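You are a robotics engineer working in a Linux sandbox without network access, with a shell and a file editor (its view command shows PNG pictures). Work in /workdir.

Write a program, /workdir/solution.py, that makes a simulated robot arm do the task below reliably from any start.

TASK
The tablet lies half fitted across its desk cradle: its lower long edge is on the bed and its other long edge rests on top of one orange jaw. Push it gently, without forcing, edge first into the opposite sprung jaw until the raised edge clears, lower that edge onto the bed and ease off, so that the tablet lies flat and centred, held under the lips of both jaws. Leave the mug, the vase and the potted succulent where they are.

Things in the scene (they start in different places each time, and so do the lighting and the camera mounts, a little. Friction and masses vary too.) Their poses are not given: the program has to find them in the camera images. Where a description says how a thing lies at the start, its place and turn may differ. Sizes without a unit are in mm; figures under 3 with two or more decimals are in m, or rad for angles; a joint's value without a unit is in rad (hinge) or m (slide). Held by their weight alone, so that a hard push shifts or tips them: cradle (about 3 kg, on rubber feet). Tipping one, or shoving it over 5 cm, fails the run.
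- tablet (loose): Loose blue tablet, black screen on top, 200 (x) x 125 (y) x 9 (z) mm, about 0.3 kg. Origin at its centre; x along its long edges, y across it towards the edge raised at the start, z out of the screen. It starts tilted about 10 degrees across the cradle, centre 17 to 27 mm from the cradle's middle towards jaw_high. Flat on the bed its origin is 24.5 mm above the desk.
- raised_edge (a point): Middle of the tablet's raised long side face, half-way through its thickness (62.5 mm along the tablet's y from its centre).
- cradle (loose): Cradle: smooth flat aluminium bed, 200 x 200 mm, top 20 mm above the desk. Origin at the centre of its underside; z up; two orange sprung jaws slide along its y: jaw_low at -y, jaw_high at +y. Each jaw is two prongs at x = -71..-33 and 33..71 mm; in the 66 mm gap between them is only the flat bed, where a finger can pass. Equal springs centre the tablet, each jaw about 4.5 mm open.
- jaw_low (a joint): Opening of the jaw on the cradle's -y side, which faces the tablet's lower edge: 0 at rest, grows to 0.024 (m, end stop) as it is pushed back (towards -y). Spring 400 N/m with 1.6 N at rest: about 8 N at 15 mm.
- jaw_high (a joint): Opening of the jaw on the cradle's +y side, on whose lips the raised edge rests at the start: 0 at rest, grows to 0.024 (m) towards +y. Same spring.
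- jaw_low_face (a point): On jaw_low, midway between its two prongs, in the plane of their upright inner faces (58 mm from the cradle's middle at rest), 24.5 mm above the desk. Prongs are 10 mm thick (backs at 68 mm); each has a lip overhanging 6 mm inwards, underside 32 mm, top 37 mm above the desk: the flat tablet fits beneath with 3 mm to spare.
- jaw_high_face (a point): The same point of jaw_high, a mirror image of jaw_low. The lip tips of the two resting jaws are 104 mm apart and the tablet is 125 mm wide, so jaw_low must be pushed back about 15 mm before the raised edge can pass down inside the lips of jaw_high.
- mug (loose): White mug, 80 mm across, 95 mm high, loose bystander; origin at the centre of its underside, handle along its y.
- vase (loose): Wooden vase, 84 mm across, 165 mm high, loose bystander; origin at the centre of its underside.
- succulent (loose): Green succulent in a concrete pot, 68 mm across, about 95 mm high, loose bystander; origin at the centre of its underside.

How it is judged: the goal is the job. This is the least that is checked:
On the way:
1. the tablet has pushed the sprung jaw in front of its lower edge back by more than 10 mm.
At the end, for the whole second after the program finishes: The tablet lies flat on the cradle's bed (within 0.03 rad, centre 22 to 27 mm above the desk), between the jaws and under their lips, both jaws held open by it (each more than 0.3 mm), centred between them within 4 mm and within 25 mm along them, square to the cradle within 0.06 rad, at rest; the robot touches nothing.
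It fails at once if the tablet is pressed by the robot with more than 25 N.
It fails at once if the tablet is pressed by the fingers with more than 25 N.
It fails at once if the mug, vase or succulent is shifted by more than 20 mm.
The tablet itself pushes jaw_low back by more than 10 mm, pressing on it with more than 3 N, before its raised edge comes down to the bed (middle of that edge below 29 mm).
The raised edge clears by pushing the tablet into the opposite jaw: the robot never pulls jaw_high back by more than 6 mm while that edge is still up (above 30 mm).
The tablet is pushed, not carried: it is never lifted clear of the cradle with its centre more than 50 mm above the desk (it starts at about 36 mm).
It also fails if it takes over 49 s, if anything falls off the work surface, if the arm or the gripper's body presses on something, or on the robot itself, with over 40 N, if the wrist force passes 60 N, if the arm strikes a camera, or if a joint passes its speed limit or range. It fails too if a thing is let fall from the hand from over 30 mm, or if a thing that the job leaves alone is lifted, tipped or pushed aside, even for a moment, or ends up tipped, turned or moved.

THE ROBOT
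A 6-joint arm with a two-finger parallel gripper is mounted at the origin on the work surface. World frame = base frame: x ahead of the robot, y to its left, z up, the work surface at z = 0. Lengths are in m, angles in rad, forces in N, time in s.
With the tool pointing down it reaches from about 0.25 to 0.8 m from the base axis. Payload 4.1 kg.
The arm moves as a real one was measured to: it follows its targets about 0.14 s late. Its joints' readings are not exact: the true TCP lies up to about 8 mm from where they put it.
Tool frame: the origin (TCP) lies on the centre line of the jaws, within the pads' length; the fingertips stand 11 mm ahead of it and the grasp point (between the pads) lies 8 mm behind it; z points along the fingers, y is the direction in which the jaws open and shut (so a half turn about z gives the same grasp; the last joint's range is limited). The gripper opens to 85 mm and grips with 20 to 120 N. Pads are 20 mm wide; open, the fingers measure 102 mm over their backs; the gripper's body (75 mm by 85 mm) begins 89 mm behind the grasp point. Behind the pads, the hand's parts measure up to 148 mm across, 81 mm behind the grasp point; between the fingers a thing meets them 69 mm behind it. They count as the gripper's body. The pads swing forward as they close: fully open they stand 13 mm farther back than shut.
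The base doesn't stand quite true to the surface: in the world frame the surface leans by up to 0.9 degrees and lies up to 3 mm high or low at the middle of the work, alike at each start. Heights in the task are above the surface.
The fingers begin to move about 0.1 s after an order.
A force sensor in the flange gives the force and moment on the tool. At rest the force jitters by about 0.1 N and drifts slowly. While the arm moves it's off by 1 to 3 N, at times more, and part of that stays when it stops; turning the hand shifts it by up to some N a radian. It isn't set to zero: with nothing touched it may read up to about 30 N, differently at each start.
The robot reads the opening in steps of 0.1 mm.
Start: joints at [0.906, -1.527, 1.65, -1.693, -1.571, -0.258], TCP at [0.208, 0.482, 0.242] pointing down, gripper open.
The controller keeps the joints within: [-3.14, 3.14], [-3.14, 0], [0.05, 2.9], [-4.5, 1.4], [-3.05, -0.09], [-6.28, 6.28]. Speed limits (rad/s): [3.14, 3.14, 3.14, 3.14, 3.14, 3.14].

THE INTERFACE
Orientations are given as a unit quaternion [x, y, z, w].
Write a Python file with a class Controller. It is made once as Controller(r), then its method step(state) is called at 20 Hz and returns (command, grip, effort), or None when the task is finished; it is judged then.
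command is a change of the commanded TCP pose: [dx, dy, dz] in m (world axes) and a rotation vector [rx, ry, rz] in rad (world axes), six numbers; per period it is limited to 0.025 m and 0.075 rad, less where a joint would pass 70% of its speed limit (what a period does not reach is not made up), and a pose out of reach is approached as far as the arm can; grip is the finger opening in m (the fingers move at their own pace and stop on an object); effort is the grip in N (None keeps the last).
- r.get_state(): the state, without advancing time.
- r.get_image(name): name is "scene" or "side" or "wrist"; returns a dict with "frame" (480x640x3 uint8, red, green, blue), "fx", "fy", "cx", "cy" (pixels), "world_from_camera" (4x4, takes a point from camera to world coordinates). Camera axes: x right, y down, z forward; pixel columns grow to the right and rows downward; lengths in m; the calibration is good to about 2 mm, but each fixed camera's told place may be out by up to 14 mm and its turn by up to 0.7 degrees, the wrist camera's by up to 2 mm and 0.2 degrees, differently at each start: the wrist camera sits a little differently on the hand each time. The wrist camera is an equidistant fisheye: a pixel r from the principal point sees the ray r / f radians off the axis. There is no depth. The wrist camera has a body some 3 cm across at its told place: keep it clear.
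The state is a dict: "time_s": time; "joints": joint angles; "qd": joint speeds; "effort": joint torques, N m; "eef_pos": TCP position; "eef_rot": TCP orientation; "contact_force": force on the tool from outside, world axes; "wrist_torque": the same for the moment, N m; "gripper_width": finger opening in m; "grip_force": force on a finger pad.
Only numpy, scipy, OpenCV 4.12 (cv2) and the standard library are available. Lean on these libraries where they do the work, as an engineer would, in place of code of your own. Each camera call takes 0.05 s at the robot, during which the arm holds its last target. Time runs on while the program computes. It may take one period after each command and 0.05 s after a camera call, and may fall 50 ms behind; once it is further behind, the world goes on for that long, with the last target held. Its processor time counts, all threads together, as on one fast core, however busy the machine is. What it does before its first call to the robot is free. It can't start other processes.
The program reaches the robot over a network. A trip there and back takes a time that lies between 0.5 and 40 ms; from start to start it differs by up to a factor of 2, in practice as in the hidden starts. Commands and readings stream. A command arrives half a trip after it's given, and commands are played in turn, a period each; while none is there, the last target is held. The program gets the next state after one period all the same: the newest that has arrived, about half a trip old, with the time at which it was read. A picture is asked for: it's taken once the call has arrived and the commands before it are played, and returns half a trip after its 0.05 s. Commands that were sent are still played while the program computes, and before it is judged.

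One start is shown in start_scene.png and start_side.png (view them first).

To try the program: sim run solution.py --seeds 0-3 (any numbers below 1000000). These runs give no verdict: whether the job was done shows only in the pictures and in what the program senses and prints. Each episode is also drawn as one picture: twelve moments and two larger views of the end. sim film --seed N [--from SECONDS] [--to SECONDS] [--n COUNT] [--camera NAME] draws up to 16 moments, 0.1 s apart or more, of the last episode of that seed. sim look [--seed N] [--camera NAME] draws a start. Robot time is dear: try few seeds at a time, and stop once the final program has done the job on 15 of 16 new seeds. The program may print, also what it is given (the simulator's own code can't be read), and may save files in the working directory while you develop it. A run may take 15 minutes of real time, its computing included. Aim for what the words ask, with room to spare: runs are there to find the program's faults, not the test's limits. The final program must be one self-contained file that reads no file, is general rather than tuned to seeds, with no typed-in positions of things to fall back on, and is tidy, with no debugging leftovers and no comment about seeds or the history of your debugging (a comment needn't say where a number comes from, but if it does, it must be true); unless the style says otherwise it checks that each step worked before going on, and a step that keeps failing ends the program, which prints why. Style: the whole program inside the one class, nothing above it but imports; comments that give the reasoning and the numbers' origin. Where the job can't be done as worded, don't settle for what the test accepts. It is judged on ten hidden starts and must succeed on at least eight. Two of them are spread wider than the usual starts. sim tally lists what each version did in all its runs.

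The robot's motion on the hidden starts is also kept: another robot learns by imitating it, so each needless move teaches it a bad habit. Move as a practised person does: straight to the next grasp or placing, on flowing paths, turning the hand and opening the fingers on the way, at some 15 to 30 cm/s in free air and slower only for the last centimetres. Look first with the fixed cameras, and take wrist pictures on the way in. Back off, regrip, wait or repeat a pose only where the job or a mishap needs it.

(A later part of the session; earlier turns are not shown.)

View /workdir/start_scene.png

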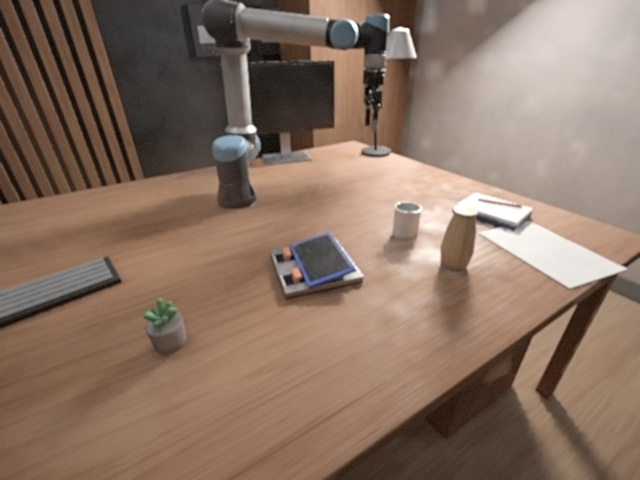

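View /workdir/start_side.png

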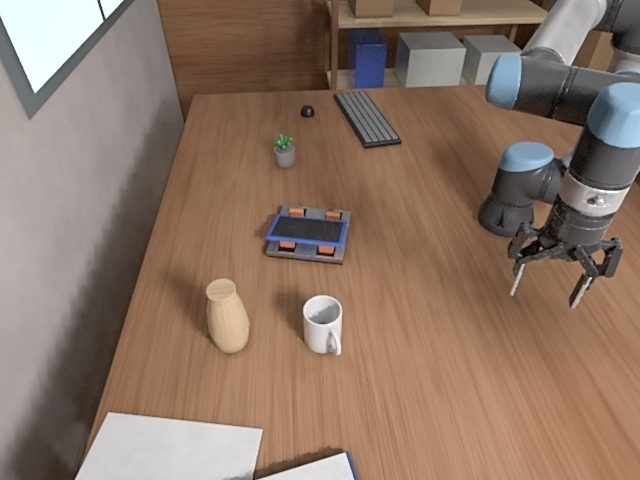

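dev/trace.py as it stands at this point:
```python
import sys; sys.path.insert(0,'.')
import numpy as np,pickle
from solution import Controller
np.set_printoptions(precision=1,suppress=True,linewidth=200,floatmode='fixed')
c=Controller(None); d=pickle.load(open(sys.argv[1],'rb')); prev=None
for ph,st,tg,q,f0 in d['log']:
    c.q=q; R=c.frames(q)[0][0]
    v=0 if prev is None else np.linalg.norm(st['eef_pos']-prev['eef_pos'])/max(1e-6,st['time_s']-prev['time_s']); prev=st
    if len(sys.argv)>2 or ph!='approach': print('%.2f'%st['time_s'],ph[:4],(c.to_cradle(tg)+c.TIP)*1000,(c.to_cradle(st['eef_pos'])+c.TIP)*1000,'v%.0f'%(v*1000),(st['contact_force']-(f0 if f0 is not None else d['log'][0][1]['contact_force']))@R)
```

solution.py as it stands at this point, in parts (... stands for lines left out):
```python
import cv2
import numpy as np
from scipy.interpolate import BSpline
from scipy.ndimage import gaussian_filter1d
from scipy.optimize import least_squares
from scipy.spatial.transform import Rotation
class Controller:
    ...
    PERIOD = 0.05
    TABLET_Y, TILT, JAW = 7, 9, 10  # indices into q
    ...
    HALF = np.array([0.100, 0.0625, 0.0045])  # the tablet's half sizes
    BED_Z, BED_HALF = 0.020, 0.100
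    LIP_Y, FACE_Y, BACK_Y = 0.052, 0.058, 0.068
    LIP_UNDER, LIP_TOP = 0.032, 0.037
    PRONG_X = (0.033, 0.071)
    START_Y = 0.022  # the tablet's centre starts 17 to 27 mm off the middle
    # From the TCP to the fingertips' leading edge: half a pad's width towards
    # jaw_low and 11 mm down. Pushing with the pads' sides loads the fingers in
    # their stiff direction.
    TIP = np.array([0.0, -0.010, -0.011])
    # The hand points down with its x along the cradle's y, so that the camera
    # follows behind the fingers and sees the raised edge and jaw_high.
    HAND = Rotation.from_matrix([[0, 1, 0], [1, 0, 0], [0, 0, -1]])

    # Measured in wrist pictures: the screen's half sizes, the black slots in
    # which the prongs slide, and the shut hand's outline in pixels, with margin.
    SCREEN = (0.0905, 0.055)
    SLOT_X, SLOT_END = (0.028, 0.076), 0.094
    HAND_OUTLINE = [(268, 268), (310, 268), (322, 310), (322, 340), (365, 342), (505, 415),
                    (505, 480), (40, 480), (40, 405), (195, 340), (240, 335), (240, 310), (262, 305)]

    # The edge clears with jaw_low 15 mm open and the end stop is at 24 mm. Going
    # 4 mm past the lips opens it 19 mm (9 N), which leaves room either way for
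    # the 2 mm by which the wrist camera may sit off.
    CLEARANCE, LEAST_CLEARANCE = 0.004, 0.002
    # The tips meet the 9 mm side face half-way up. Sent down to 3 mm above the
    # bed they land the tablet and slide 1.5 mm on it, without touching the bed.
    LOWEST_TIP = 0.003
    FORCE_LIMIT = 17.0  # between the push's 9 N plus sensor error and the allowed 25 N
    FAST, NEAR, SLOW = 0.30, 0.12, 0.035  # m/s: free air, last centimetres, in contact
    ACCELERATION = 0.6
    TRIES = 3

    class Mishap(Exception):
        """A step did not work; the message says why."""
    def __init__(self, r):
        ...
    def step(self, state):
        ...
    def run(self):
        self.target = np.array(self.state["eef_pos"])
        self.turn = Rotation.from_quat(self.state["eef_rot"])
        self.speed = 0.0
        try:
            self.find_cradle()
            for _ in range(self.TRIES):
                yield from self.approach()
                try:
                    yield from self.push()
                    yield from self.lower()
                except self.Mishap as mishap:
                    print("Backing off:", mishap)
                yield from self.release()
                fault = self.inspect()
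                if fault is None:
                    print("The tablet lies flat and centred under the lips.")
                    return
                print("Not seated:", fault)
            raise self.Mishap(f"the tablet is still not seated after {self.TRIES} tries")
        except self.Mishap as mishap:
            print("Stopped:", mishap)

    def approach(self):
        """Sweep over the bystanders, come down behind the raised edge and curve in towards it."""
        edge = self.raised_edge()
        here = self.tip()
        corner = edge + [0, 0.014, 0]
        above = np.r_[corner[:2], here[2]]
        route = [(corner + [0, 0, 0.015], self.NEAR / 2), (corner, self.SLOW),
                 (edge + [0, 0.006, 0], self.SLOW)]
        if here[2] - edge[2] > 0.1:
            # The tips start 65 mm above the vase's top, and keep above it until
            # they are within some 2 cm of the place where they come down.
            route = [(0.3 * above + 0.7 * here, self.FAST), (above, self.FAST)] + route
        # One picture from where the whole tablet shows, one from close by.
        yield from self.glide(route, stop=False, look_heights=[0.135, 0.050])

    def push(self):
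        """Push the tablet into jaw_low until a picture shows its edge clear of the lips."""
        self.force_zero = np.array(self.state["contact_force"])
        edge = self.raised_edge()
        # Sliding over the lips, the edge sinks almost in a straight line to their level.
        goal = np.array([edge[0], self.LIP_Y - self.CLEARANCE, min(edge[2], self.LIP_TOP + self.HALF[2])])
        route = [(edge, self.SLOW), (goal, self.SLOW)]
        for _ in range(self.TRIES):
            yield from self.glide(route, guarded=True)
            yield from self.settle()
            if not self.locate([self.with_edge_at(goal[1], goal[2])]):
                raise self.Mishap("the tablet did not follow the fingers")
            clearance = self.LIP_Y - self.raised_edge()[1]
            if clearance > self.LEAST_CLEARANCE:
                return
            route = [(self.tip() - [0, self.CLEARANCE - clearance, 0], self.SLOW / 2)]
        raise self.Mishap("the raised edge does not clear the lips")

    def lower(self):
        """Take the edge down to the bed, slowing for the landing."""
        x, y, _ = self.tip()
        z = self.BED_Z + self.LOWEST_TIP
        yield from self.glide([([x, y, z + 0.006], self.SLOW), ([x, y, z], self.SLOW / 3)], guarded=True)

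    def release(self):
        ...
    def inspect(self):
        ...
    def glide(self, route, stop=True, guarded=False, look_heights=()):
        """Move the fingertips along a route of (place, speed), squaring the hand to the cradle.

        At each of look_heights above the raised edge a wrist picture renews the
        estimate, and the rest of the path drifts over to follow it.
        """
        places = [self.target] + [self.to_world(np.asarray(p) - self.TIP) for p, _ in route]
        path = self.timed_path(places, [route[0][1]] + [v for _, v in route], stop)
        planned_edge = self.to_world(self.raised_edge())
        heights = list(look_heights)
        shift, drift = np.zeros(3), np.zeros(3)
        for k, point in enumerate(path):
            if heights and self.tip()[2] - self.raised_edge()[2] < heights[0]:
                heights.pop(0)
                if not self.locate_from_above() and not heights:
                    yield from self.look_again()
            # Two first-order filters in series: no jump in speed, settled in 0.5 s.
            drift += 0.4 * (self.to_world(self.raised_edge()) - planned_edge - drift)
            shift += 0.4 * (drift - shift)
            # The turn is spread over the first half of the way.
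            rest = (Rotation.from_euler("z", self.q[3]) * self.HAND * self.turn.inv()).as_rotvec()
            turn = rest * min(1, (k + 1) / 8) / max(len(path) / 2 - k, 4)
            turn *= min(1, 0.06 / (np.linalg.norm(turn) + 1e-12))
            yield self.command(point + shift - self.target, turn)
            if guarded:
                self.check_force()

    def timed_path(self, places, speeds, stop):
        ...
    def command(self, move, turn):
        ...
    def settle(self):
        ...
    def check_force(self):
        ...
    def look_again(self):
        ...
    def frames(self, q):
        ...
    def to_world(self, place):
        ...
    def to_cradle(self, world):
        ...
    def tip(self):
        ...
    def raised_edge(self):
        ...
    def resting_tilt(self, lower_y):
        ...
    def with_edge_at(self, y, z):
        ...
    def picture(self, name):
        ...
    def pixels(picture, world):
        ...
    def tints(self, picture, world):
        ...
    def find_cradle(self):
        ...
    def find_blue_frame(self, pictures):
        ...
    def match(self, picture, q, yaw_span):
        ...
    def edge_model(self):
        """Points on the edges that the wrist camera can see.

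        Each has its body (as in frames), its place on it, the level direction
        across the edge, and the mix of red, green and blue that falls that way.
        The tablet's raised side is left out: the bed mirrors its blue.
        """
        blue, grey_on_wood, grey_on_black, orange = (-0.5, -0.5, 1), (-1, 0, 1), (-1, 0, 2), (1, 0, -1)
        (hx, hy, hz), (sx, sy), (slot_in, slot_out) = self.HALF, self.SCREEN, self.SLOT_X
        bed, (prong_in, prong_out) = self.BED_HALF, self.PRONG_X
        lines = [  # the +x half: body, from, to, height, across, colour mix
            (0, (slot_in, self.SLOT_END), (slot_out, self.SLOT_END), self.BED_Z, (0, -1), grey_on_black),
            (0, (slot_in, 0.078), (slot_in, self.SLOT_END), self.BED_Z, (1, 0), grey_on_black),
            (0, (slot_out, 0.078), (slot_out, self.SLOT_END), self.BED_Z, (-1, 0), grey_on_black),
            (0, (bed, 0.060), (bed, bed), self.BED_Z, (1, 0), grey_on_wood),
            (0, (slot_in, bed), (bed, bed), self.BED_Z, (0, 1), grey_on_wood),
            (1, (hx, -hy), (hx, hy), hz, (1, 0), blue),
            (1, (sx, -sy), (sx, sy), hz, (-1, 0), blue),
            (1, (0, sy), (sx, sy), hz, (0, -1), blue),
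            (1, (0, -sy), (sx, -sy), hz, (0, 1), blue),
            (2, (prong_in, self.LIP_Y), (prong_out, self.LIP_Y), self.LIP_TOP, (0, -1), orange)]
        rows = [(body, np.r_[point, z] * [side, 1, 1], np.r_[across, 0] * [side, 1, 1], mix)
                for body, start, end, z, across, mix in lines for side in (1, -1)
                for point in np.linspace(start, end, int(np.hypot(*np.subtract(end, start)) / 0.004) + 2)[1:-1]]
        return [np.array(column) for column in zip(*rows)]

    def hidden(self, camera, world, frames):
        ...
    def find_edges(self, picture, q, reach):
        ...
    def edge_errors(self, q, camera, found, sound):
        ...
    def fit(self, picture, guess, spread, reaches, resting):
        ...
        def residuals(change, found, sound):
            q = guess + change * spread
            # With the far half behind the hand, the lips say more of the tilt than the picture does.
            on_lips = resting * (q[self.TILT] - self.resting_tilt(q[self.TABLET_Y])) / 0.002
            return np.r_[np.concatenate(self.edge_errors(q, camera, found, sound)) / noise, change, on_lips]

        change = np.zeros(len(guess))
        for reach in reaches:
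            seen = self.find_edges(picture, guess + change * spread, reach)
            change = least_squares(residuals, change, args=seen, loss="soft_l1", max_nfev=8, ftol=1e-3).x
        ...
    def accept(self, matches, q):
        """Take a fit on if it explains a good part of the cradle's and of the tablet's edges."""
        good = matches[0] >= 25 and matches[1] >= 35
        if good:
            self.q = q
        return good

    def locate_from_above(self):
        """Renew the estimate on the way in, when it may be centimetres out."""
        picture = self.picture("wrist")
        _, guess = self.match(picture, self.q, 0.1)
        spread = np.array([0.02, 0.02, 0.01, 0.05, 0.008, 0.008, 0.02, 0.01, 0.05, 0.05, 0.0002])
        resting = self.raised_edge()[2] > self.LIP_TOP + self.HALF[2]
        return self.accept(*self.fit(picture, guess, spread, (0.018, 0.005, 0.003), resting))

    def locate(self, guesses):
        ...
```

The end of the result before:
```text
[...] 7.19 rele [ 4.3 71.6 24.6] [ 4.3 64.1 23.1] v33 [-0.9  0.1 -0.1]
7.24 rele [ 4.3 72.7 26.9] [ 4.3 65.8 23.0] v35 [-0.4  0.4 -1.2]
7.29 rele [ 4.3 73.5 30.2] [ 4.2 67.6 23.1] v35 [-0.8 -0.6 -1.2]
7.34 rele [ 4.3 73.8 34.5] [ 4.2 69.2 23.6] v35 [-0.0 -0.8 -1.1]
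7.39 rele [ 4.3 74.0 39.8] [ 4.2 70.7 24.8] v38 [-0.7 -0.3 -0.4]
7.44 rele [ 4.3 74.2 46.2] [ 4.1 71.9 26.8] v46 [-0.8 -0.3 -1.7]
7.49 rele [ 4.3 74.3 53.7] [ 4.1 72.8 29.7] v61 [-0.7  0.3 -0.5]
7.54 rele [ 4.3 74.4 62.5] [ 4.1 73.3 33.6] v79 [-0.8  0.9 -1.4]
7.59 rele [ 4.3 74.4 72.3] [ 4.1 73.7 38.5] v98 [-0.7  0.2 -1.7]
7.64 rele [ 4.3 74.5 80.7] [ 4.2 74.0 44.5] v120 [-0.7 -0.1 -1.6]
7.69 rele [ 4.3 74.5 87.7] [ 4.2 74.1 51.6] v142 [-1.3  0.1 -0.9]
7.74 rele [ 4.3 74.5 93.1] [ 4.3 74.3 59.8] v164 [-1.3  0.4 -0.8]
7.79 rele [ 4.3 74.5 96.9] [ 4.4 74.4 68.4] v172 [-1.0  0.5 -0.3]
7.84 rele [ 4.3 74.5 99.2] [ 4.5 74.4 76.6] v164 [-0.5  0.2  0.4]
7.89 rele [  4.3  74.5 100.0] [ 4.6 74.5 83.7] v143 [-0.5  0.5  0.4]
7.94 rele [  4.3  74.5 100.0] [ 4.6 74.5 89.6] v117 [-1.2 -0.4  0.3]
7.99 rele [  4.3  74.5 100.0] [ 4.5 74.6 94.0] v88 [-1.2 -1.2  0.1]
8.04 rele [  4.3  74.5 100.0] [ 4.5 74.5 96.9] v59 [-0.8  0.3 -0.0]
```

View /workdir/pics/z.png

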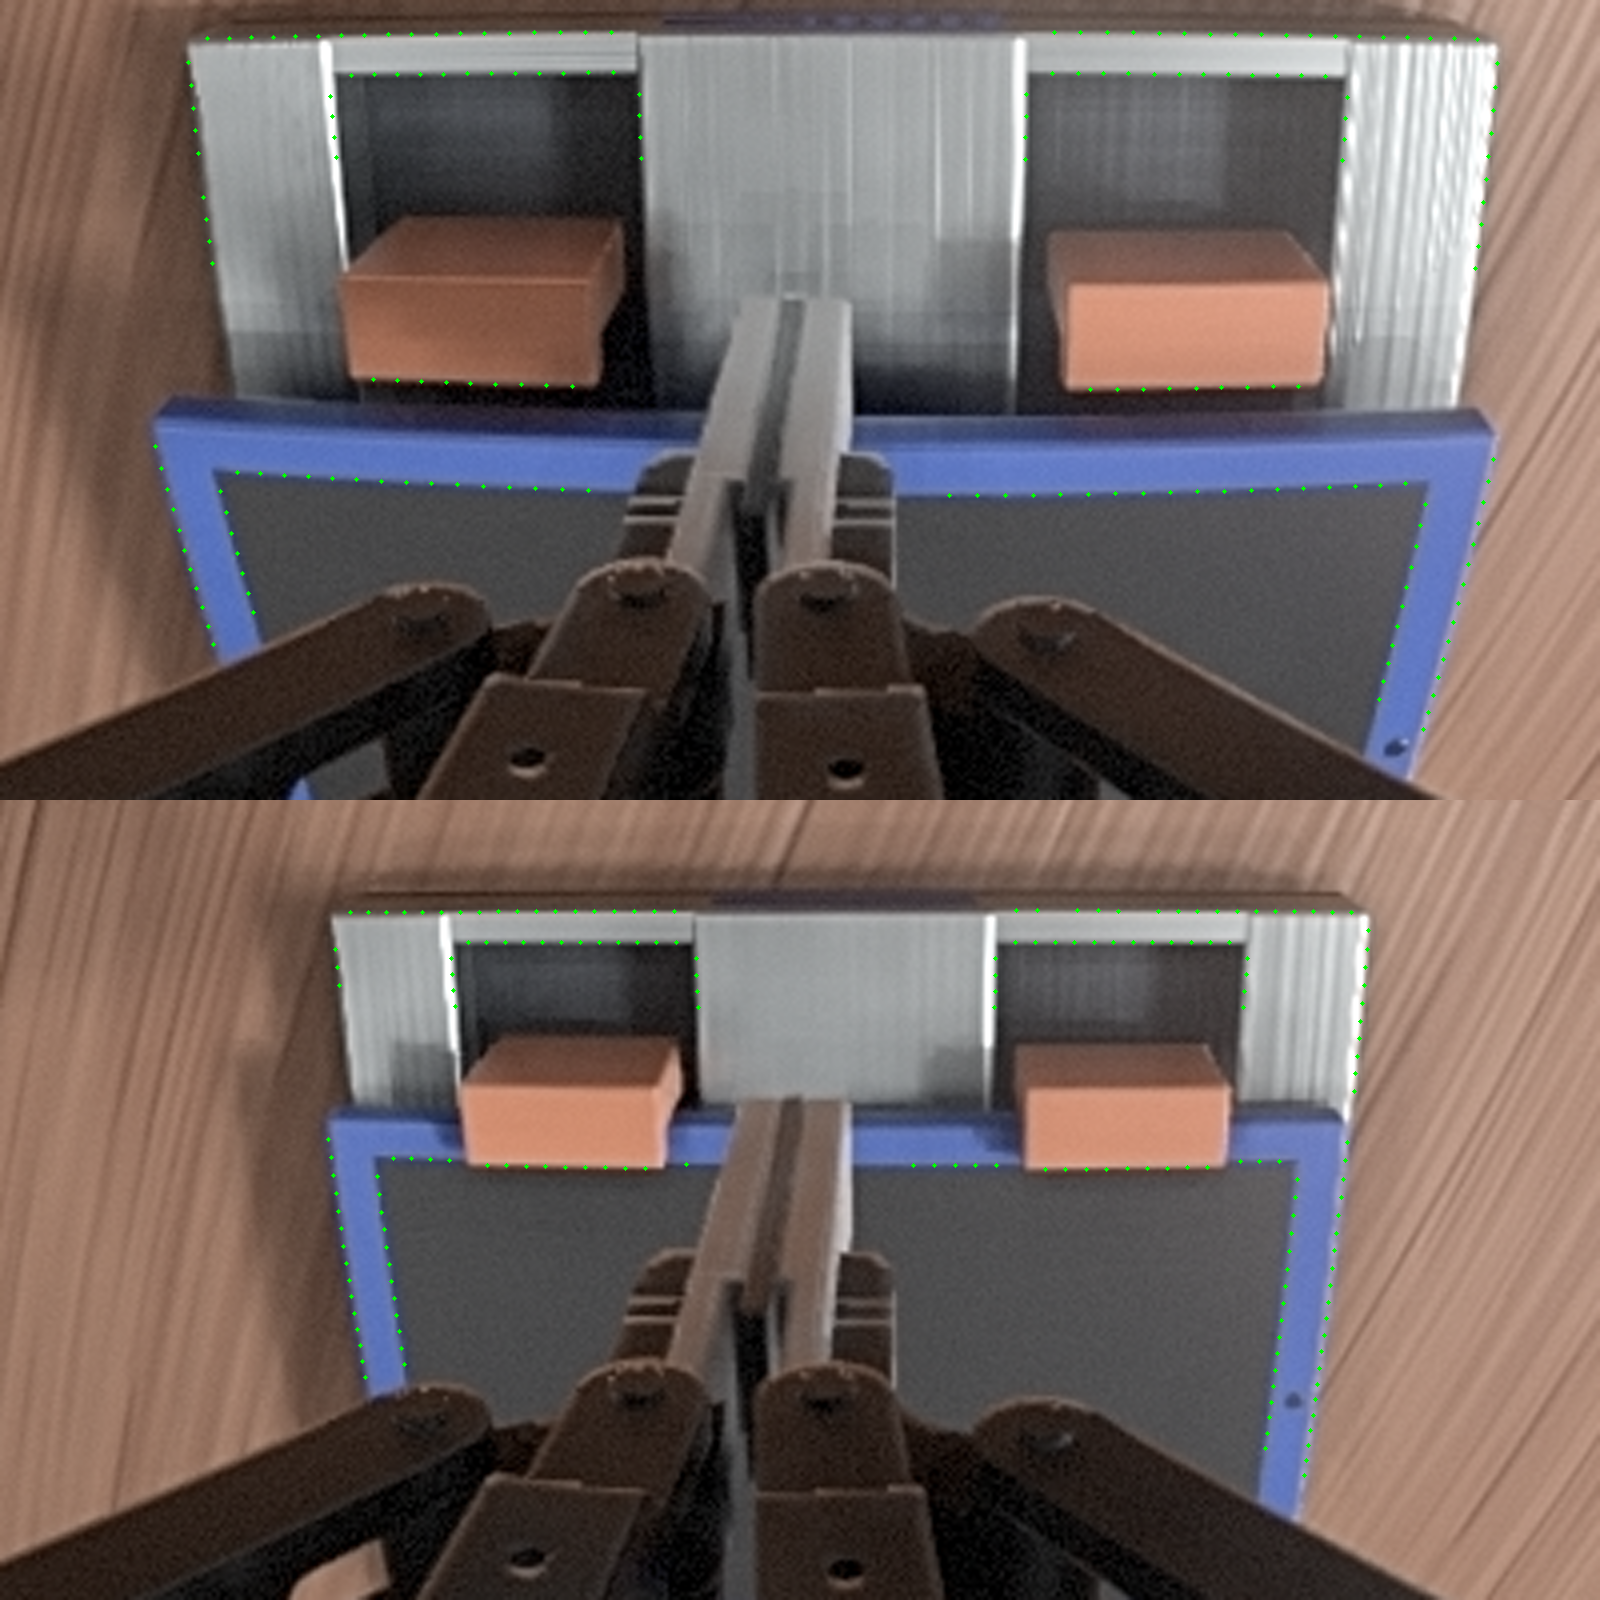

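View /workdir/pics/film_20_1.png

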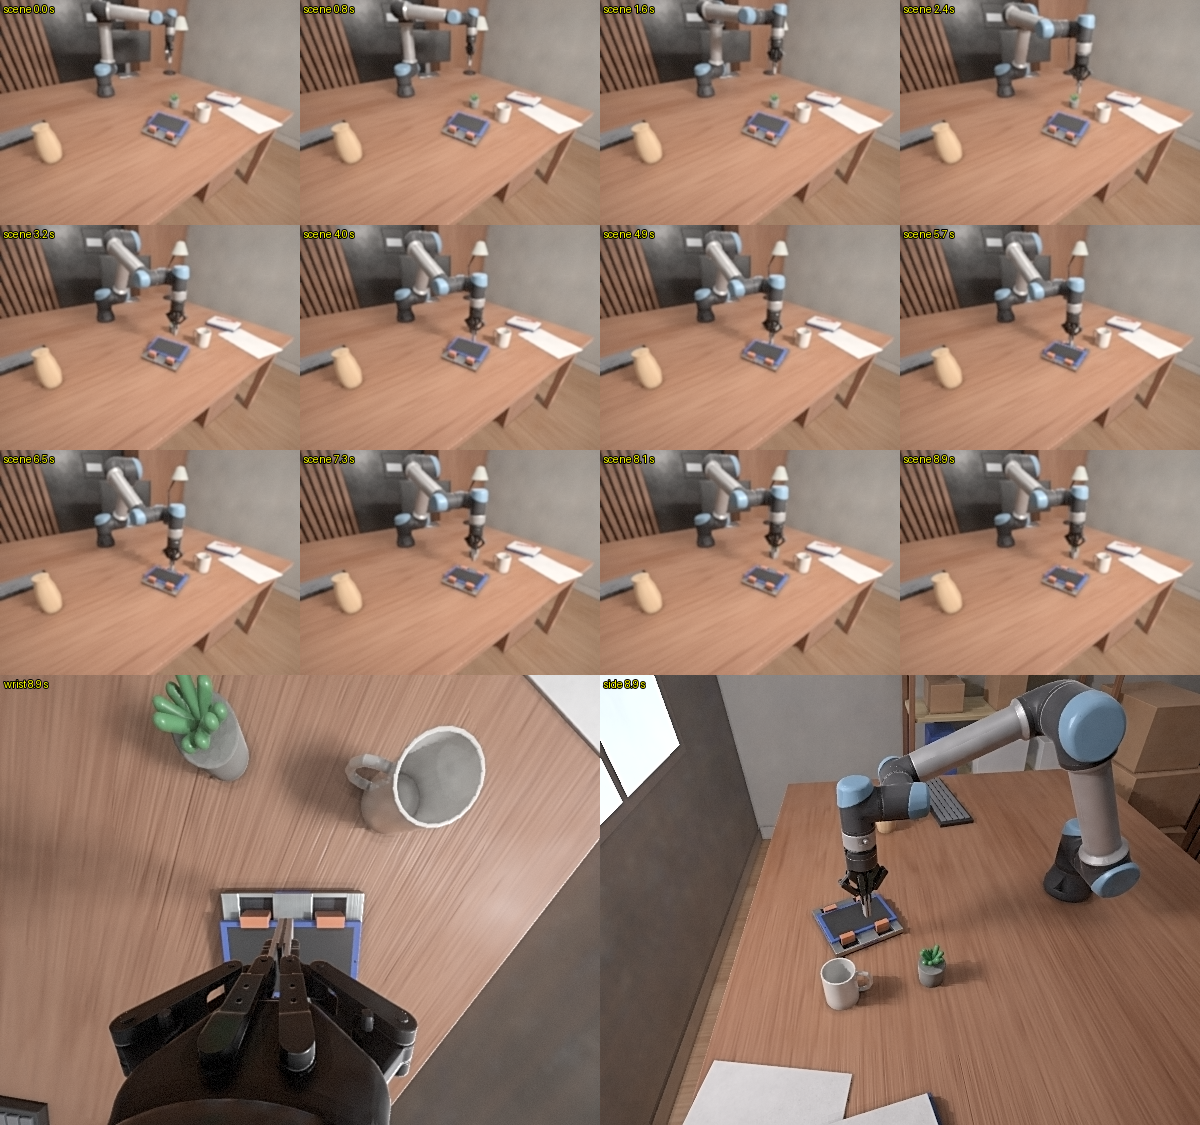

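```bash
cd /workdir; python3 - <<'E'
s=open('solution.py').read()
def rep(a,b):
    global s
    assert s.count(a)==1,a
    s=s.replace(a,b)
rep('''    # Measured in wrist pictures: the screen's half sizes, the black slots in
    # which the prongs slide, and the shut hand's outline in pixels, with margin.
    SCREEN = (0.0905, 0.055)
''','''    # Measured in wrist pictures: the screen's half sizes, how much narrower the
    # tablet's rounded rim looks than it is, the black slots in which the prongs
    # slide, and the shut hand's outline in pixels, with margin.
    SCREEN, ROUNDING = (0.090, 0.0545), 0.0006
''')
rep("(1, (hx, -hy), (hx, hy), hz, (1, 0), blue),","(1, (hx - self.ROUNDING, -hy), (hx - self.ROUNDING, hy), hz, (1, 0), blue),")
rep('''    # The tips meet the 9 mm side face half-way up. Sent down to 3 mm above the
    # bed they land the tablet and slide 1.5 mm on it, without touching the bed.
    LOWEST_TIP = 0.003
''','''    # The edge doesn't slip on the pads and the arm is stiff (measured: some
    # 12 N/mm), so the edge is lowered by its known height, not pressed home. By
    # the end of the push it has already sunk about this far below the lips' top.
    SUNK = 0.0005
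''')
rep('''                    yield from self.push()
                    yield from self.lower()
''','''                    height = yield from self.push()
                    yield from self.lower(height)
''')
rep('''        """Push the tablet into jaw_low until a picture shows its edge clear of the lips."""
''','''        """Push the tablet into jaw_low until a picture shows its edge clear of the lips.

        The tips meet the 9 mm side face half-way up, so they stay off the bed
        when it lands. Returns how high the edge then hangs above the bed.
        """
''')
rep('''            if clearance > self.LEAST_CLEARANCE:
                return
''','''            if clearance > self.LEAST_CLEARANCE:
                return max(goal[2] - self.HALF[2] - self.BED_Z - self.SUNK, 0.001)
''')
rep('''    def lower(self):''','''    def lower(self, height):''')
rep('''        x, y, _ = self.tip()
        z = self.BED_Z + self.LOWEST_TIP
        yield from self.glide([([x, y, z + 0.006], self.SLOW), ([x, y, z], self.SLOW / 3)], guarded=True)
''','''        here, down = self.tip(), np.array([0, 0, -height])
        yield from self.glide([(here + down / 2, self.SLOW), (here + down, self.SLOW / 3)], guarded=True)
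''')
rep("(corner + [0, 0, 0.015], self.NEAR / 2)","(corner + [0, 0, 0.015], self.NEAR)")
rep("look_heights=[0.135, 0.050]","look_heights=[0.135, 0.060]")
rep("heights = list(look_heights)","heights = [h for h in look_heights if h < self.tip()[2] - self.raised_edge()[2]]")
open('solution.py','w').write(s)
w=open('dev/wrap.txt').read()
w=w.replace("yield from super().push()","return (yield from super().push())").replace("def lower(s): s.phase='lower'; yield from super().lower()","def lower(s,h): s.phase='lower'; yield from super().lower(h)")
open('dev/wrap.txt','w').write(w)
E
cat > dev/touch.txt <<'E'
    def release(s):
        s.phase='release'
        x,y,z=s.tip()
        yield from s.glide([([x,.070,z],s.SLOW)])
        s.phase='touch'
        for _ in range(8): yield s.command(np.zeros(3),np.zeros(3))
        f0=s.state['contact_force'][2]
        for _ in range(70):
            yield s.command(np.array([0,0,-.00015]),np.zeros(3))
            if s.state['contact_force'][2]-f0>3: break
        print('TOUCH nominal',z*1000,'actual',(s.to_cradle(s.state['eef_pos'])+s.TIP)*1000)
        yield from s.glide([([x,.072,.1],s.FAST)]); yield from s.settle()
E
cat solution.py dev/wrap.txt dev/touch.txt > dev/logged.py; sim run dev/logged.py --seeds 2-7
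```

```text
seed 2: ran (10.16 s)
  peaks (forces smoothed over 0.04 s; joint_speed as a share of its limit): {'wrist_N': 10.98, 'joint_speed': 0.2}
  printed:
    2.07 approach True [30 88  0] [ 491.5   19.3   -5.7 -415.9   -2.6   -5.3    4.1  -39.5    8.7  180.1    0. ] edge [ 3.  82.7 46.8] tip [-32.5 143.2 214.5]
    2.56 approach True [66 98  0] [ 492.2   17.4   -6.7 -381.4   -2.4   -5.1   -0.   -37.1  -23.7  183.3    0. ] edge [ 2.9 84.9 47.2] tip [  6.7 107.6 133.3]
    4.75 push True [95 78 18] [ 491.8   18.2   -6.2 -381.7   -2.8   -5.3    2.4  -76.6   -0.5  128.1   -0. ] edge [ 2.5 46.9 40.4] tip [ 3.5 48.9 41.3]
    TOUCH nominal 24.490300609884326 actual [ 3.5 70.  21.4]
    8.74 touch True [79 78 18] [ 492.1   18.    -5.7 -383.6   -3.1   -6.8    2.8  -63.8    1.    -6.9    3.9] edge [ 2.7 61.2 23.6] tip [ 3.4 72.  98. ]
    The tablet lies flat and centred under the lips.
    /workdir/data/run_1799221861_49209.pkl
seed 3: ran (11.31 s)
  peaks (forces smoothed over 0.04 s; joint_speed as a share of its limit): {'wrist_N': 10.66, 'joint_speed': 0.3}
  printed:
    2.47 approach True [ 42 109   0] [611.2 -75.7  -4.5  59.3  -1.4  -1.   -7.2 -39.4 -17.3 177.2   0. ] edge [-5.1 82.8 46.5] tip [-23.3 137.5 209. ]
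    2.96 approach True [ 51 105   0] [611.4 -74.4  -4.5  62.   -3.7  -3.8  -7.5 -39.8 -17.5 175.4   0. ] edge [-5.4 82.5 46.2] tip [ -2.1  97.5 130.5]
    5.10 push True [86 79 18] [611.4 -73.4  -5.   62.5  -3.9  -2.4  -5.6 -75.1   1.  129.7  -0.2] edge [-5.7 48.2 40.6] tip [-5.7 48.7 41.8]
    TOUCH nominal 25.531590383952622 actual [-5.5 70.  20.2]
    9.89 touch True [64 77 18] [611.5 -74.1  -4.8  63.6  -4.   -2.8  -5.6 -63.8   0.7  -1.6   3.6] edge [-5.7 61.2 24.3] tip [-5.2 72.6 98.5]
    The tablet lies flat and centred under the lips.
    /workdir/data/run_1799221859_61150.pkl
seed 4: ran (10.21 s)
  peaks (forces smoothed over 0.04 s; joint_speed as a share of its limit): {'wrist_N': 10.58, 'joint_speed': 0.2}
  printed:
    2.45 approach True [ 52 104   0] [ 603.   -47.4   -6.5 -391.6   -6.1    0.7    1.   -40.4  -14.6  177.8    0. ] edge [ 2.8 81.9 46.5] tip [-50.9 124.6 210.3]
    2.94 approach True [ 71 103   0] [ 602.9  -46.3   -7.2 -391.2   -4.2   -3.7    1.   -40.3  -15.1  177.4    0. ] edge [ 2.8 81.9 46.5] tip [ -1.3  98.9 129.7]
    5.03 push True [95 78 13] [ 603.   -45.8   -7.2 -388.4   -4.4   -2.4    2.5  -74.5   -1.1  129.6   -0.6] edge [ 2.6 48.8 40.6] tip [ 2.8 49.4 41.7]
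    TOUCH nominal 25.038433034453284 actual [ 3.1 70.  22.5]
    8.81 touch True [70 77 18] [ 603.   -46.1   -7.2 -389.    -4.2   -2.7    2.8  -64.3    0.4   -4.2    3.3] edge [ 2.8 60.7 24. ] tip [ 3.1 72.3 98.7]
    The tablet lies flat and centred under the lips.
    /workdir/data/run_1799221859_60299.pkl
seed 5: ran (10.91 s)
  peaks (forces smoothed over 0.04 s; joint_speed as a share of its limit): {'wrist_N': 10.19, 'joint_speed': 0.22}
  printed:
    2.22 approach True [ 47 109   0] [ 635.4   97.9   -5.1 -207.    -0.1    0.7   -8.7  -40.6  -26.3  170.7    0. ] edge [-5.4 81.7 45.7] tip [-42.5 119.3 211.4]
    2.71 approach True [ 72 101   0] [ 635.3   98.6   -5.3 -203.7   -5.4   -5.5   -8.9  -40.8  -27.2  171.5    0. ] edge [-5.6 81.6 45.8] tip [ -3.5  97.4 131. ]
    4.80 push True [96 80  0] [ 634.9   98.8   -6.  -204.4   -5.3   -5.8   -6.3  -73.3   -1.2  132.9   -0. ] edge [-6.2 50.  41. ] tip [-5.3 49.4 42.3]
    5.19 push True [96 80 18] [ 634.9   98.8   -6.  -204.5   -5.3   -5.8   -6.3  -75.2   -1.2  132.9   -0.1] edge [-6.2 48.1 41. ] tip [-5.3 47.5 42.3]
    TOUCH nominal 25.69091986031757 actual [-5.1 70.  21.8]
    9.49 touch True [86 75 18] [ 635.1   98.7   -5.5 -205.2   -5.8   -6.6   -6.2  -64.2   -1.1   -7.4    3.6] edge [-6.1 60.9 23.6] tip [-5.1 72.1 98.1]
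    The tablet lies flat and centred under the lips.
    /workdir/data/run_1799221859_63508.pkl
seed 6: ran (11.37 s)
  peaks (forces smoothed over 0.04 s; joint_speed as a share of its limit): {'wrist_N': 10.18, 'joint_speed': 0.25}
  printed:
    2.51 approach True [37 97  0] [ 625.7  -67.7   -2.7 -126.8  -12.8    0.3    6.9  -37.7   -8.2  186.9    0. ] edge [ 7.9 84.2 47.6] tip [-26.  138.7 207.5]
    2.99 approach True [ 60 101   0] [ 625.5  -66.4   -4.4 -124.4   -3.7   -3.5    7.2  -37.9   -9.9  184.9    0. ] edge [ 8.5 84.1 47.4] tip [  8.8 102.3 130.2]
    5.18 push True [94 78 18] [ 625.6  -65.4   -4.1 -125.4   -3.5   -3.     8.   -75.3    1.4  123.9   -0.1] edge [ 7.8 48.2 39.9] tip [ 8.3 48.7 41.2]
    TOUCH nominal 24.709768366285818 actual [ 8.4 70.  19.3]
    9.97 touch True [75 78 18] [ 625.8  -65.9   -3.9 -124.3   -3.    -2.5    7.8  -63.6   -0.8   -6.5    4.1] edge [ 7.9 61.4 23.7] tip [ 8.4 72.5 98.6]
    The tablet lies flat and centred under the lips.
    /workdir/data/run_1799221869_62577.pkl
seed 7: ran (10.71 s)
  peaks (forces smoothed over 0.04 s; joint_speed as a share of its limit): {'wrist_N': 10.18, 'joint_speed': 0.22}
  printed:
    1.97 approach True [ 40 108   0] [ 566.2  123.3   -4.6 -255.7   -0.5  -16.6   -1.9  -35.6   20.   190.9    0. ] edge [-4.4 86.3 48.1] tip [-42.1 131.3 213.7]
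    2.46 approach True [ 44 101   0] [ 565.5  124.2   -4.7 -255.1   -2.2  -16.4   -2.1  -35.7   17.6  187.4    0. ] edge [-4.2 86.3 47.7] tip [ -3.1 105.3 132.4]
    4.70 push True [78 78 18] [ 564.9  124.9   -4.9 -255.4   -2.5  -11.1   -4.3  -75.1   -1.3  128.1    0.1] edge [-4.1 48.3 40.4] tip [-3.9 49.  42. ]
    TOUCH nominal 25.16930695793307 actual [-3.8 70.  20.4]
    9.29 touch True [59 80 18] [ 565.2  124.4   -4.6 -255.8   -2.7  -10.    -3.9  -63.3   -1.3   -3.5    4.3] edge [-3.7 61.7 24.1] tip [-4.2 72.4 98.4]
    The tablet lies flat and centred under the lips.
    /workdir/data/run_1799221869_56518.pkl
seed 2 drawn, picture: /workdir/pics/film_26_2.png
seed 3 drawn, picture: /workdir/pics/film_26_3.png
seed 4 drawn, picture: /workdir/pics/film_26_4.png
seed 5 drawn, picture: /workdir/pics/film_26_5.png
seed 6 drawn, picture: /workdir/pics/film_26_6.png
seed 7 drawn, picture: /workdir/pics/film_26_7.png
6 run
```

```bash
cd /workdir; cat > dev/stress.py <<'E'
import sys; sys.path.insert(0,'.')
import numpy as np,pickle,glob,time,cv2
from solution import Controller
np.set_printoptions(precision=1,suppress=True,linewidth=200)
class R:
    def get_image(s,n): return s.d
r=R(); c=Controller(r); rng=np.random.default_rng(0)
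oa=c.accept
def acc(m,q): c.m=m; return oa(m,q)
c.accept=acc
T=[];tot=np.zeros((2,3),int)
for f in sorted(glob.glob('data/run_*')):
    d=pickle.load(open(f,'rb')); ps=[p for p in d['pics'] if p['fisheye']][:2]
    for k,p in enumerate(ps):
        r.d=p; c.q=ps[1]['q'].copy(); c.locate_from_above(); ref=c.q.copy(); m0=c.m; e0=c.to_world(c.raised_edge()); n0=c.to_world(np.array([0,.052,.037]))
        out=[]
        for i in range(12):
            q=ref.copy(); q[[2,4,5]]=0; q[[0,1,3]]+=rng.uniform(-1,1,3)*[.022,.022,.07]
            q[6:9]+=rng.uniform(-1,1,3)*[.012,.006,.035]; q[9]=c.resting_tilt(q[7]); c.q=q
            t=time.process_time(); ok=c.locate_from_above(); T.append(time.process_time()-t)
            err=max(np.linalg.norm(c.to_world(c.raised_edge())-e0),np.linalg.norm(c.to_world(np.array([0,.052,.037]))-n0))*1000
            tot[k,(0 if err<1.5 else 1) if ok else 2]+=1
            if not ok or err>1.5: out.append(f'{"BAD" if ok else "rej"} {err:.1f} {c.m[:2]}')
        print(f[-9:-4],k,m0,out)
print(tot,np.mean(T),np.max(T))
E
OMP_NUM_THREADS=1 python3 dev/stress.py
```

```text
67212 0 [ 42 110   0] ['rej 25.8 [ 19 110]']
67212 1 [80 99  0] []
59979 0 [ 43 103   0] []
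59979 1 [ 71 101   0] []
60299 0 [ 49 104   0] ['BAD 10.3 [ 29 104]']
60299 1 [ 71 102   0] []
61150 0 [ 44 110   0] []
61150 1 [ 51 104   0] []
63508 0 [ 46 115   0] []
63508 1 [ 76 101   0] []
49209 0 [35 90  0] ['BAD 2.6 [32 91]', 'BAD 2.6 [28 88]', 'BAD 2.7 [29 85]']
49209 1 [68 98  0] ['BAD 2.1 [67 95]']
56518 0 [ 42 107   0] []
56518 1 [ 42 101   0] ['BAD 3.8 [ 27 103]', 'BAD 4.2 [ 27 102]']
62577 0 [ 35 102   0] []
62577 1 [ 59 101   0] []
[[91  4  1]
 [93  3  0]] 0.049811296182291666 0.05853271000000004
```

```bash
cd /workdir; cat > dev/ov2.py <<'E'
import sys; sys.path.insert(0,'.')
import numpy as np,pickle,cv2,glob
from solution import Controller
c=Controller(None); rows=[]
for key in sys.argv[1:]:
  d=pickle.load(open(glob.glob(f'data/run_*{key}.pkl')[0],'rb')); row=[]
  for p in d['pics'][2:4]:
    fr=c.frames(p['q']); found,s=c.find_edges(p,p['q'],.003)
    x0,y0=(c.pixels(p,fr[0][1]+fr[0][0]@[0,.07,.03])-[125,50]).astype(int)
    im=cv2.resize(p['frame'][y0:y0+110,x0:x0+250,::-1],None,fx=4,fy=4,interpolation=cv2.INTER_CUBIC)
    for b,P,ok,F in zip(c.edges[0],c.edges[1],s,found):
        u=(c.pixels(p,fr[b][1]+fr[b][0]@P)-[x0,y0]+.5)*4-.5; v=(c.pixels(p,F)-[x0,y0]+.5)*4-.5
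        if b==0: cv2.circle(im,tuple(int(round(v)) for v in u),2,(0,255,0) if ok else (0,0,255),-1)
    row.append(im)
  rows.append(np.hstack(row))
cv2.imwrite('pics/z.png',np.vstack(rows))
E
python3 dev/ov2.py 49209 56518 61150
```

View /workdir/pics/z.png

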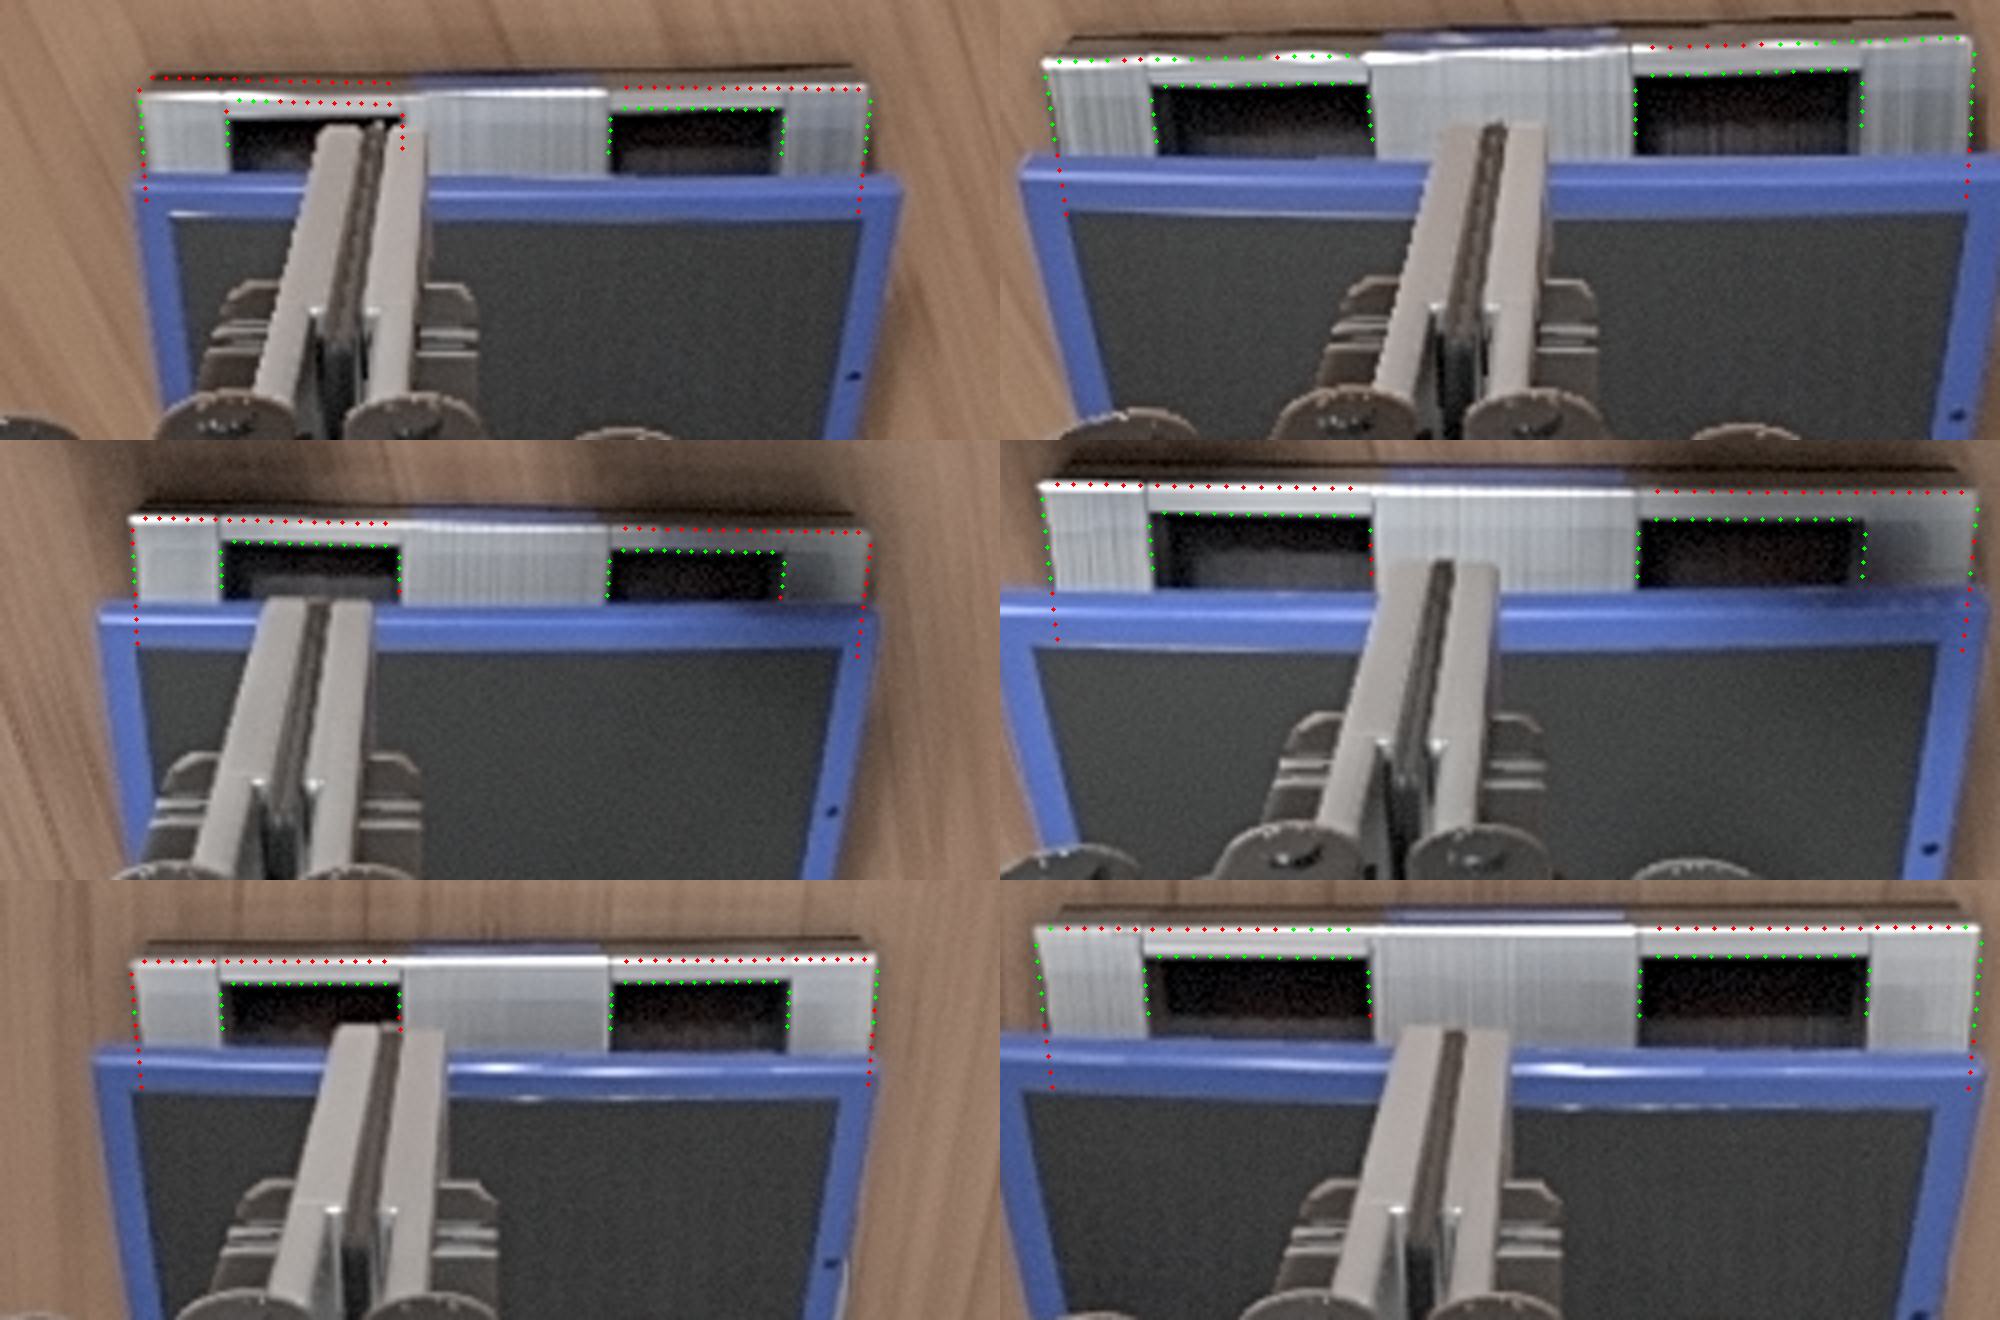

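```bash
cd /workdir; python3 - <<'E'
s=open('solution.py').read()
def rep(a,b):
    global s
    assert s.count(a)==1,a
    s=s.replace(a,b)
rep("self.BED_Z, (0, 1), grey_on_wood)","self.BED_Z, (0, 1), grey_on_black)")
s=s.replace('grey_on_black','grey_on_dark')
rep("grey_on_wood, grey_on_dark, orange = (-0.5, -0.5, 1), (-1, 0, 1), (-1, 0, 2)","grey_on_wood, grey_on_dark, orange = (-0.5, -0.5, 1), (-1.5, 0, 2), (-1, 0, 2)")
rep("(0.018, 0.005, 0.003)","(0.018, 0.008, 0.003)")
rep("max_nfev=8","max_nfev=12")
rep("matches[0] >= 25 and matches[1] >= 35","matches[0] >= 40 and matches[1] >= 40")
rep('''    # jaw_low and 11 mm down. Pushing with the pads' sides loads the fingers in
    # their stiff direction.
    TIP = np.array([0.0, -0.010, -0.011])''','''    # jaw_low and 12 mm down (described as 11, measured by touching the bed).
    # Pushing with the pads' sides loads the fingers in their stiff direction.
    TIP = np.array([0.0, -0.010, -0.012])''')
rep('''    # The edge clears with jaw_low 15 mm open and the end stop is at 24 mm. Going
    # 4 mm past the lips opens it 19 mm (9 N), which leaves room either way for
    # the 2 mm by which the wrist camera may sit off.
    CLEARANCE, LEAST_CLEARANCE = 0.004, 0.002''','''    # The edge clears with jaw_low 15 mm open and the end stop is at 24 mm. Sent
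    # 5 mm past the lips, the arm yields 1 mm and opens it 19 mm (9 N), which
    # leaves room either way for the 2 mm by which the wrist camera may sit off.
    CLEARANCE, LEAST_CLEARANCE = 0.005, 0.002''')
open('solution.py','w').write(s)
E
OMP_NUM_THREADS=1 python3 dev/stress.py; for f in data/run_17992218*; do echo $f; python3 dev/trace.py $f | grep -A7 lowe | tail -9|cut -c1-100; done
```

```text
67212 0 [ 84 110   0] []
67212 1 [88 99  0] []
59979 0 [ 79 103   0] []
59979 1 [ 85 101   0] []
60299 0 [ 78 104   0] []
60299 1 [ 85 103   0] []
61150 0 [ 56 111   0] []
61150 1 [ 83 104   0] []
63508 0 [ 76 117   0] []
63508 1 [ 75 100   0] []
49209 0 [55 87  0] []
49209 1 [69 98  0] []
56518 0 [ 67 108   0] []
56518 1 [ 81 101   0] []
62577 0 [72 98  0] []
62577 1 [ 84 101   0] []
[[96  0  0]
 [96  0  0]] 0.05848875102604167 0.07270341000000013
data/run_1799221859_60299.pkl
5.71 lowe [ 3.0 47.5 24.5] [ 2.7 48.9 28.3] v23 [-0.3 10.0 -0.0]
5.76 lowe [ 3.0 47.5 24.0] [ 2.7 48.8 27.3] v21 [-0.7 10.0 -0.6]
5.81 rele [ 3.0 48.7 24.0] [ 2.7 48.8 26.3] v19 [-0.5  9.9 -0.5]
5.86 rele [ 3.0 50.4 24.0] [ 2.7 48.8 25.5] v17 [-0.4  9.5 -0.8]
5.91 rele [ 3.0 52.1 24.0] [ 2.6 49.0 24.8] v14 [-0.9  9.0 -0.6]
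5.96 rele [ 3.0 53.8 24.0] [ 2.6 49.2 24.4] v10 [-1.1  5.7 -0.7]
6.01 rele [ 3.0 55.5 24.0] [ 2.6 49.9 24.1] v16 [-0.8  5.5 -1.2]
6.06 rele [ 3.0 57.3 24.0] [ 2.7 51.2 24.0] v25 [-0.7  5.9 -1.4]
6.11 rele [ 3.0 59.0 24.0] [ 2.6 52.7 23.9] v29 [-1.1  4.8 -1.2]
data/run_1799221859_61150.pkl
5.79 lowe [-5.5 47.0 25.0] [-5.8 48.5 28.7] v24 [ 0.7 10.5  0.2]
5.84 lowe [-5.5 47.0 24.5] [-5.8 48.5 27.6] v21 [ 0.2 10.1  0.2]
5.89 rele [-5.5 48.2 24.5] [-5.8 48.5 26.7] v19 [ 0.2 11.0 -0.2]
5.94 rele [-5.5 50.0 24.5] [-5.8 48.5 25.8] v17 [ 0.4 10.8 -0.5]
5.99 rele [-5.5 51.7 24.5] [-5.8 48.6 25.1] v14 [ 0.1 10.4 -0.4]
6.04 rele [-5.5 53.5 24.5] [-5.8 48.8 24.6] v10 [ 0.2  7.4 -0.3]
6.09 rele [-5.5 55.2 24.5] [-5.8 49.4 24.4] v13 [ 0.3  7.2 -0.2]
6.14 rele [-5.5 57.0 24.5] [-5.7 50.7 24.3] v24 [ 0.1  6.6 -0.3]
6.19 rele [-5.5 58.7 24.5] [-5.7 52.1 24.3] v29 [0.5 6.2 0.3]
data/run_1799221859_63508.pkl
5.89 lowe [-5.1 45.8 25.2] [-5.4 47.2 29.2] v24 [ 0.6 10.3  0.1]
5.94 lowe [-5.1 45.8 24.7] [-5.4 47.2 28.2] v21 [ 0.3 10.8 -0.5]
5.99 rele [-5.1 47.0 24.7] [-5.4 47.2 27.2] v19 [ 0.9 10.8  0.1]
6.04 rele [-5.1 48.7 24.7] [-5.4 47.2 26.4] v17 [ 1.4 10.7 -0.5]
6.09 rele [-5.1 50.4 24.7] [-5.4 47.2 25.7] v14 [ 1.1 10.5 -0.8]
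6.14 rele [-5.1 52.1 24.7] [-5.5 47.5 25.2] v11 [ 0.8  8.1 -0.8]
6.19 rele [-5.1 53.9 24.7] [-5.4 48.2 24.9] v15 [ 0.4  7.2 -0.7]
6.24 rele [-5.1 55.6 24.7] [-5.4 49.4 24.7] v24 [ 0.2  7.3 -1.0]
6.29 rele [-5.1 57.3 24.7] [-5.4 50.8 24.7] v29 [-0.2  6.6 -1.5]
data/run_1799221861_49209.pkl
5.44 lowe [ 3.5 47.4 24.0] [ 3.4 48.6 28.1] v24 [-1.2 11.4 -0.6]
5.49 lowe [ 3.5 47.4 23.5] [ 3.4 48.6 27.1] v21 [-1.0 11.2 -0.9]
5.54 rele [ 3.5 48.6 23.5] [ 3.4 48.6 26.1] v19 [-1.3 10.7 -0.9]
5.59 rele [ 3.5 50.3 23.5] [ 3.4 48.6 25.3] v17 [-1.2 11.4 -1.1]
5.64 rele [ 3.5 52.0 23.5] [ 3.3 48.7 24.5] v14 [-0.7 11.1 -1.0]
5.69 rele [ 3.5 53.8 23.5] [ 3.3 48.9 24.1] v11 [-0.6  8.1 -1.1]
5.74 rele [ 3.5 55.5 23.5] [ 3.3 49.6 23.8] v16 [-0.4  7.5 -0.2]
5.79 rele [ 3.5 57.2 23.5] [ 3.4 50.8 23.7] v24 [-1.7  6.6  2.0]
5.84 rele [ 3.5 58.9 23.5] [ 3.4 52.3 23.7] v29 [-2.1  5.6  3.1]
data/run_1799221869_56518.pkl
5.39 lowe [-3.8 47.4 24.7] [-4.0 48.6 28.8] v24 [-0.3  9.8 -0.7]
5.44 lowe [-3.8 47.4 24.2] [-4.0 48.6 27.8] v21 [-0.3 10.2 -0.8]
5.49 rele [-3.8 48.6 24.2] [-4.0 48.6 26.8] v19 [-0.8 10.4 -1.2]
5.54 rele [-3.8 50.3 24.2] [-4.0 48.6 26.0] v17 [-1.0 10.6 -1.2]
5.59 rele [-3.8 52.1 24.2] [-4.0 48.7 25.2] v14 [-1.1 10.0 -1.7]
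5.64 rele [-3.8 53.8 24.2] [-4.0 48.9 24.7] v11 [-0.7  7.5 -1.5]
5.69 rele [-3.8 55.5 24.2] [-4.0 49.7 24.5] v16 [-0.5  7.1  0.1]
5.74 rele [-3.8 57.2 24.2] [-4.0 50.9 24.4] v24 [-1.5  6.3  2.1]
5.79 rele [-3.8 58.9 24.2] [-3.9 52.4 24.4] v30 [-2.2  6.1  2.3]
data/run_1799221869_62577.pkl
5.87 lowe [ 8.4 47.0 24.2] [ 8.3 48.5 27.9] v23 [ 1.0  9.8 -1.4]
5.92 lowe [ 8.4 47.0 23.7] [ 8.3 48.4 26.8] v21 [ 1.0  9.7 -1.0]
5.97 rele [ 8.4 48.2 23.7] [ 8.3 48.5 25.9] v19 [ 0.8 10.2 -1.5]
6.02 rele [ 8.4 50.0 23.7] [ 8.2 48.5 25.0] v17 [ 0.5  9.7 -1.5]
6.07 rele [ 8.4 51.7 23.7] [ 8.2 48.6 24.4] v14 [ 0.7  9.7 -1.4]
6.12 rele [ 8.4 53.5 23.7] [ 8.2 48.8 23.9] v10 [ 0.2  7.4 -0.4]
6.17 rele [ 8.4 55.2 23.7] [ 8.3 49.6 23.9] v15 [-0.1  6.4  1.8]
6.22 rele [ 8.4 57.0 23.7] [ 8.4 50.8 23.8] v25 [-0.6  6.1  2.7]
6.27 rele [ 8.4 58.7 23.7] [ 8.4 52.3 23.8] v30 [-1.0  5.5  3.3]
```

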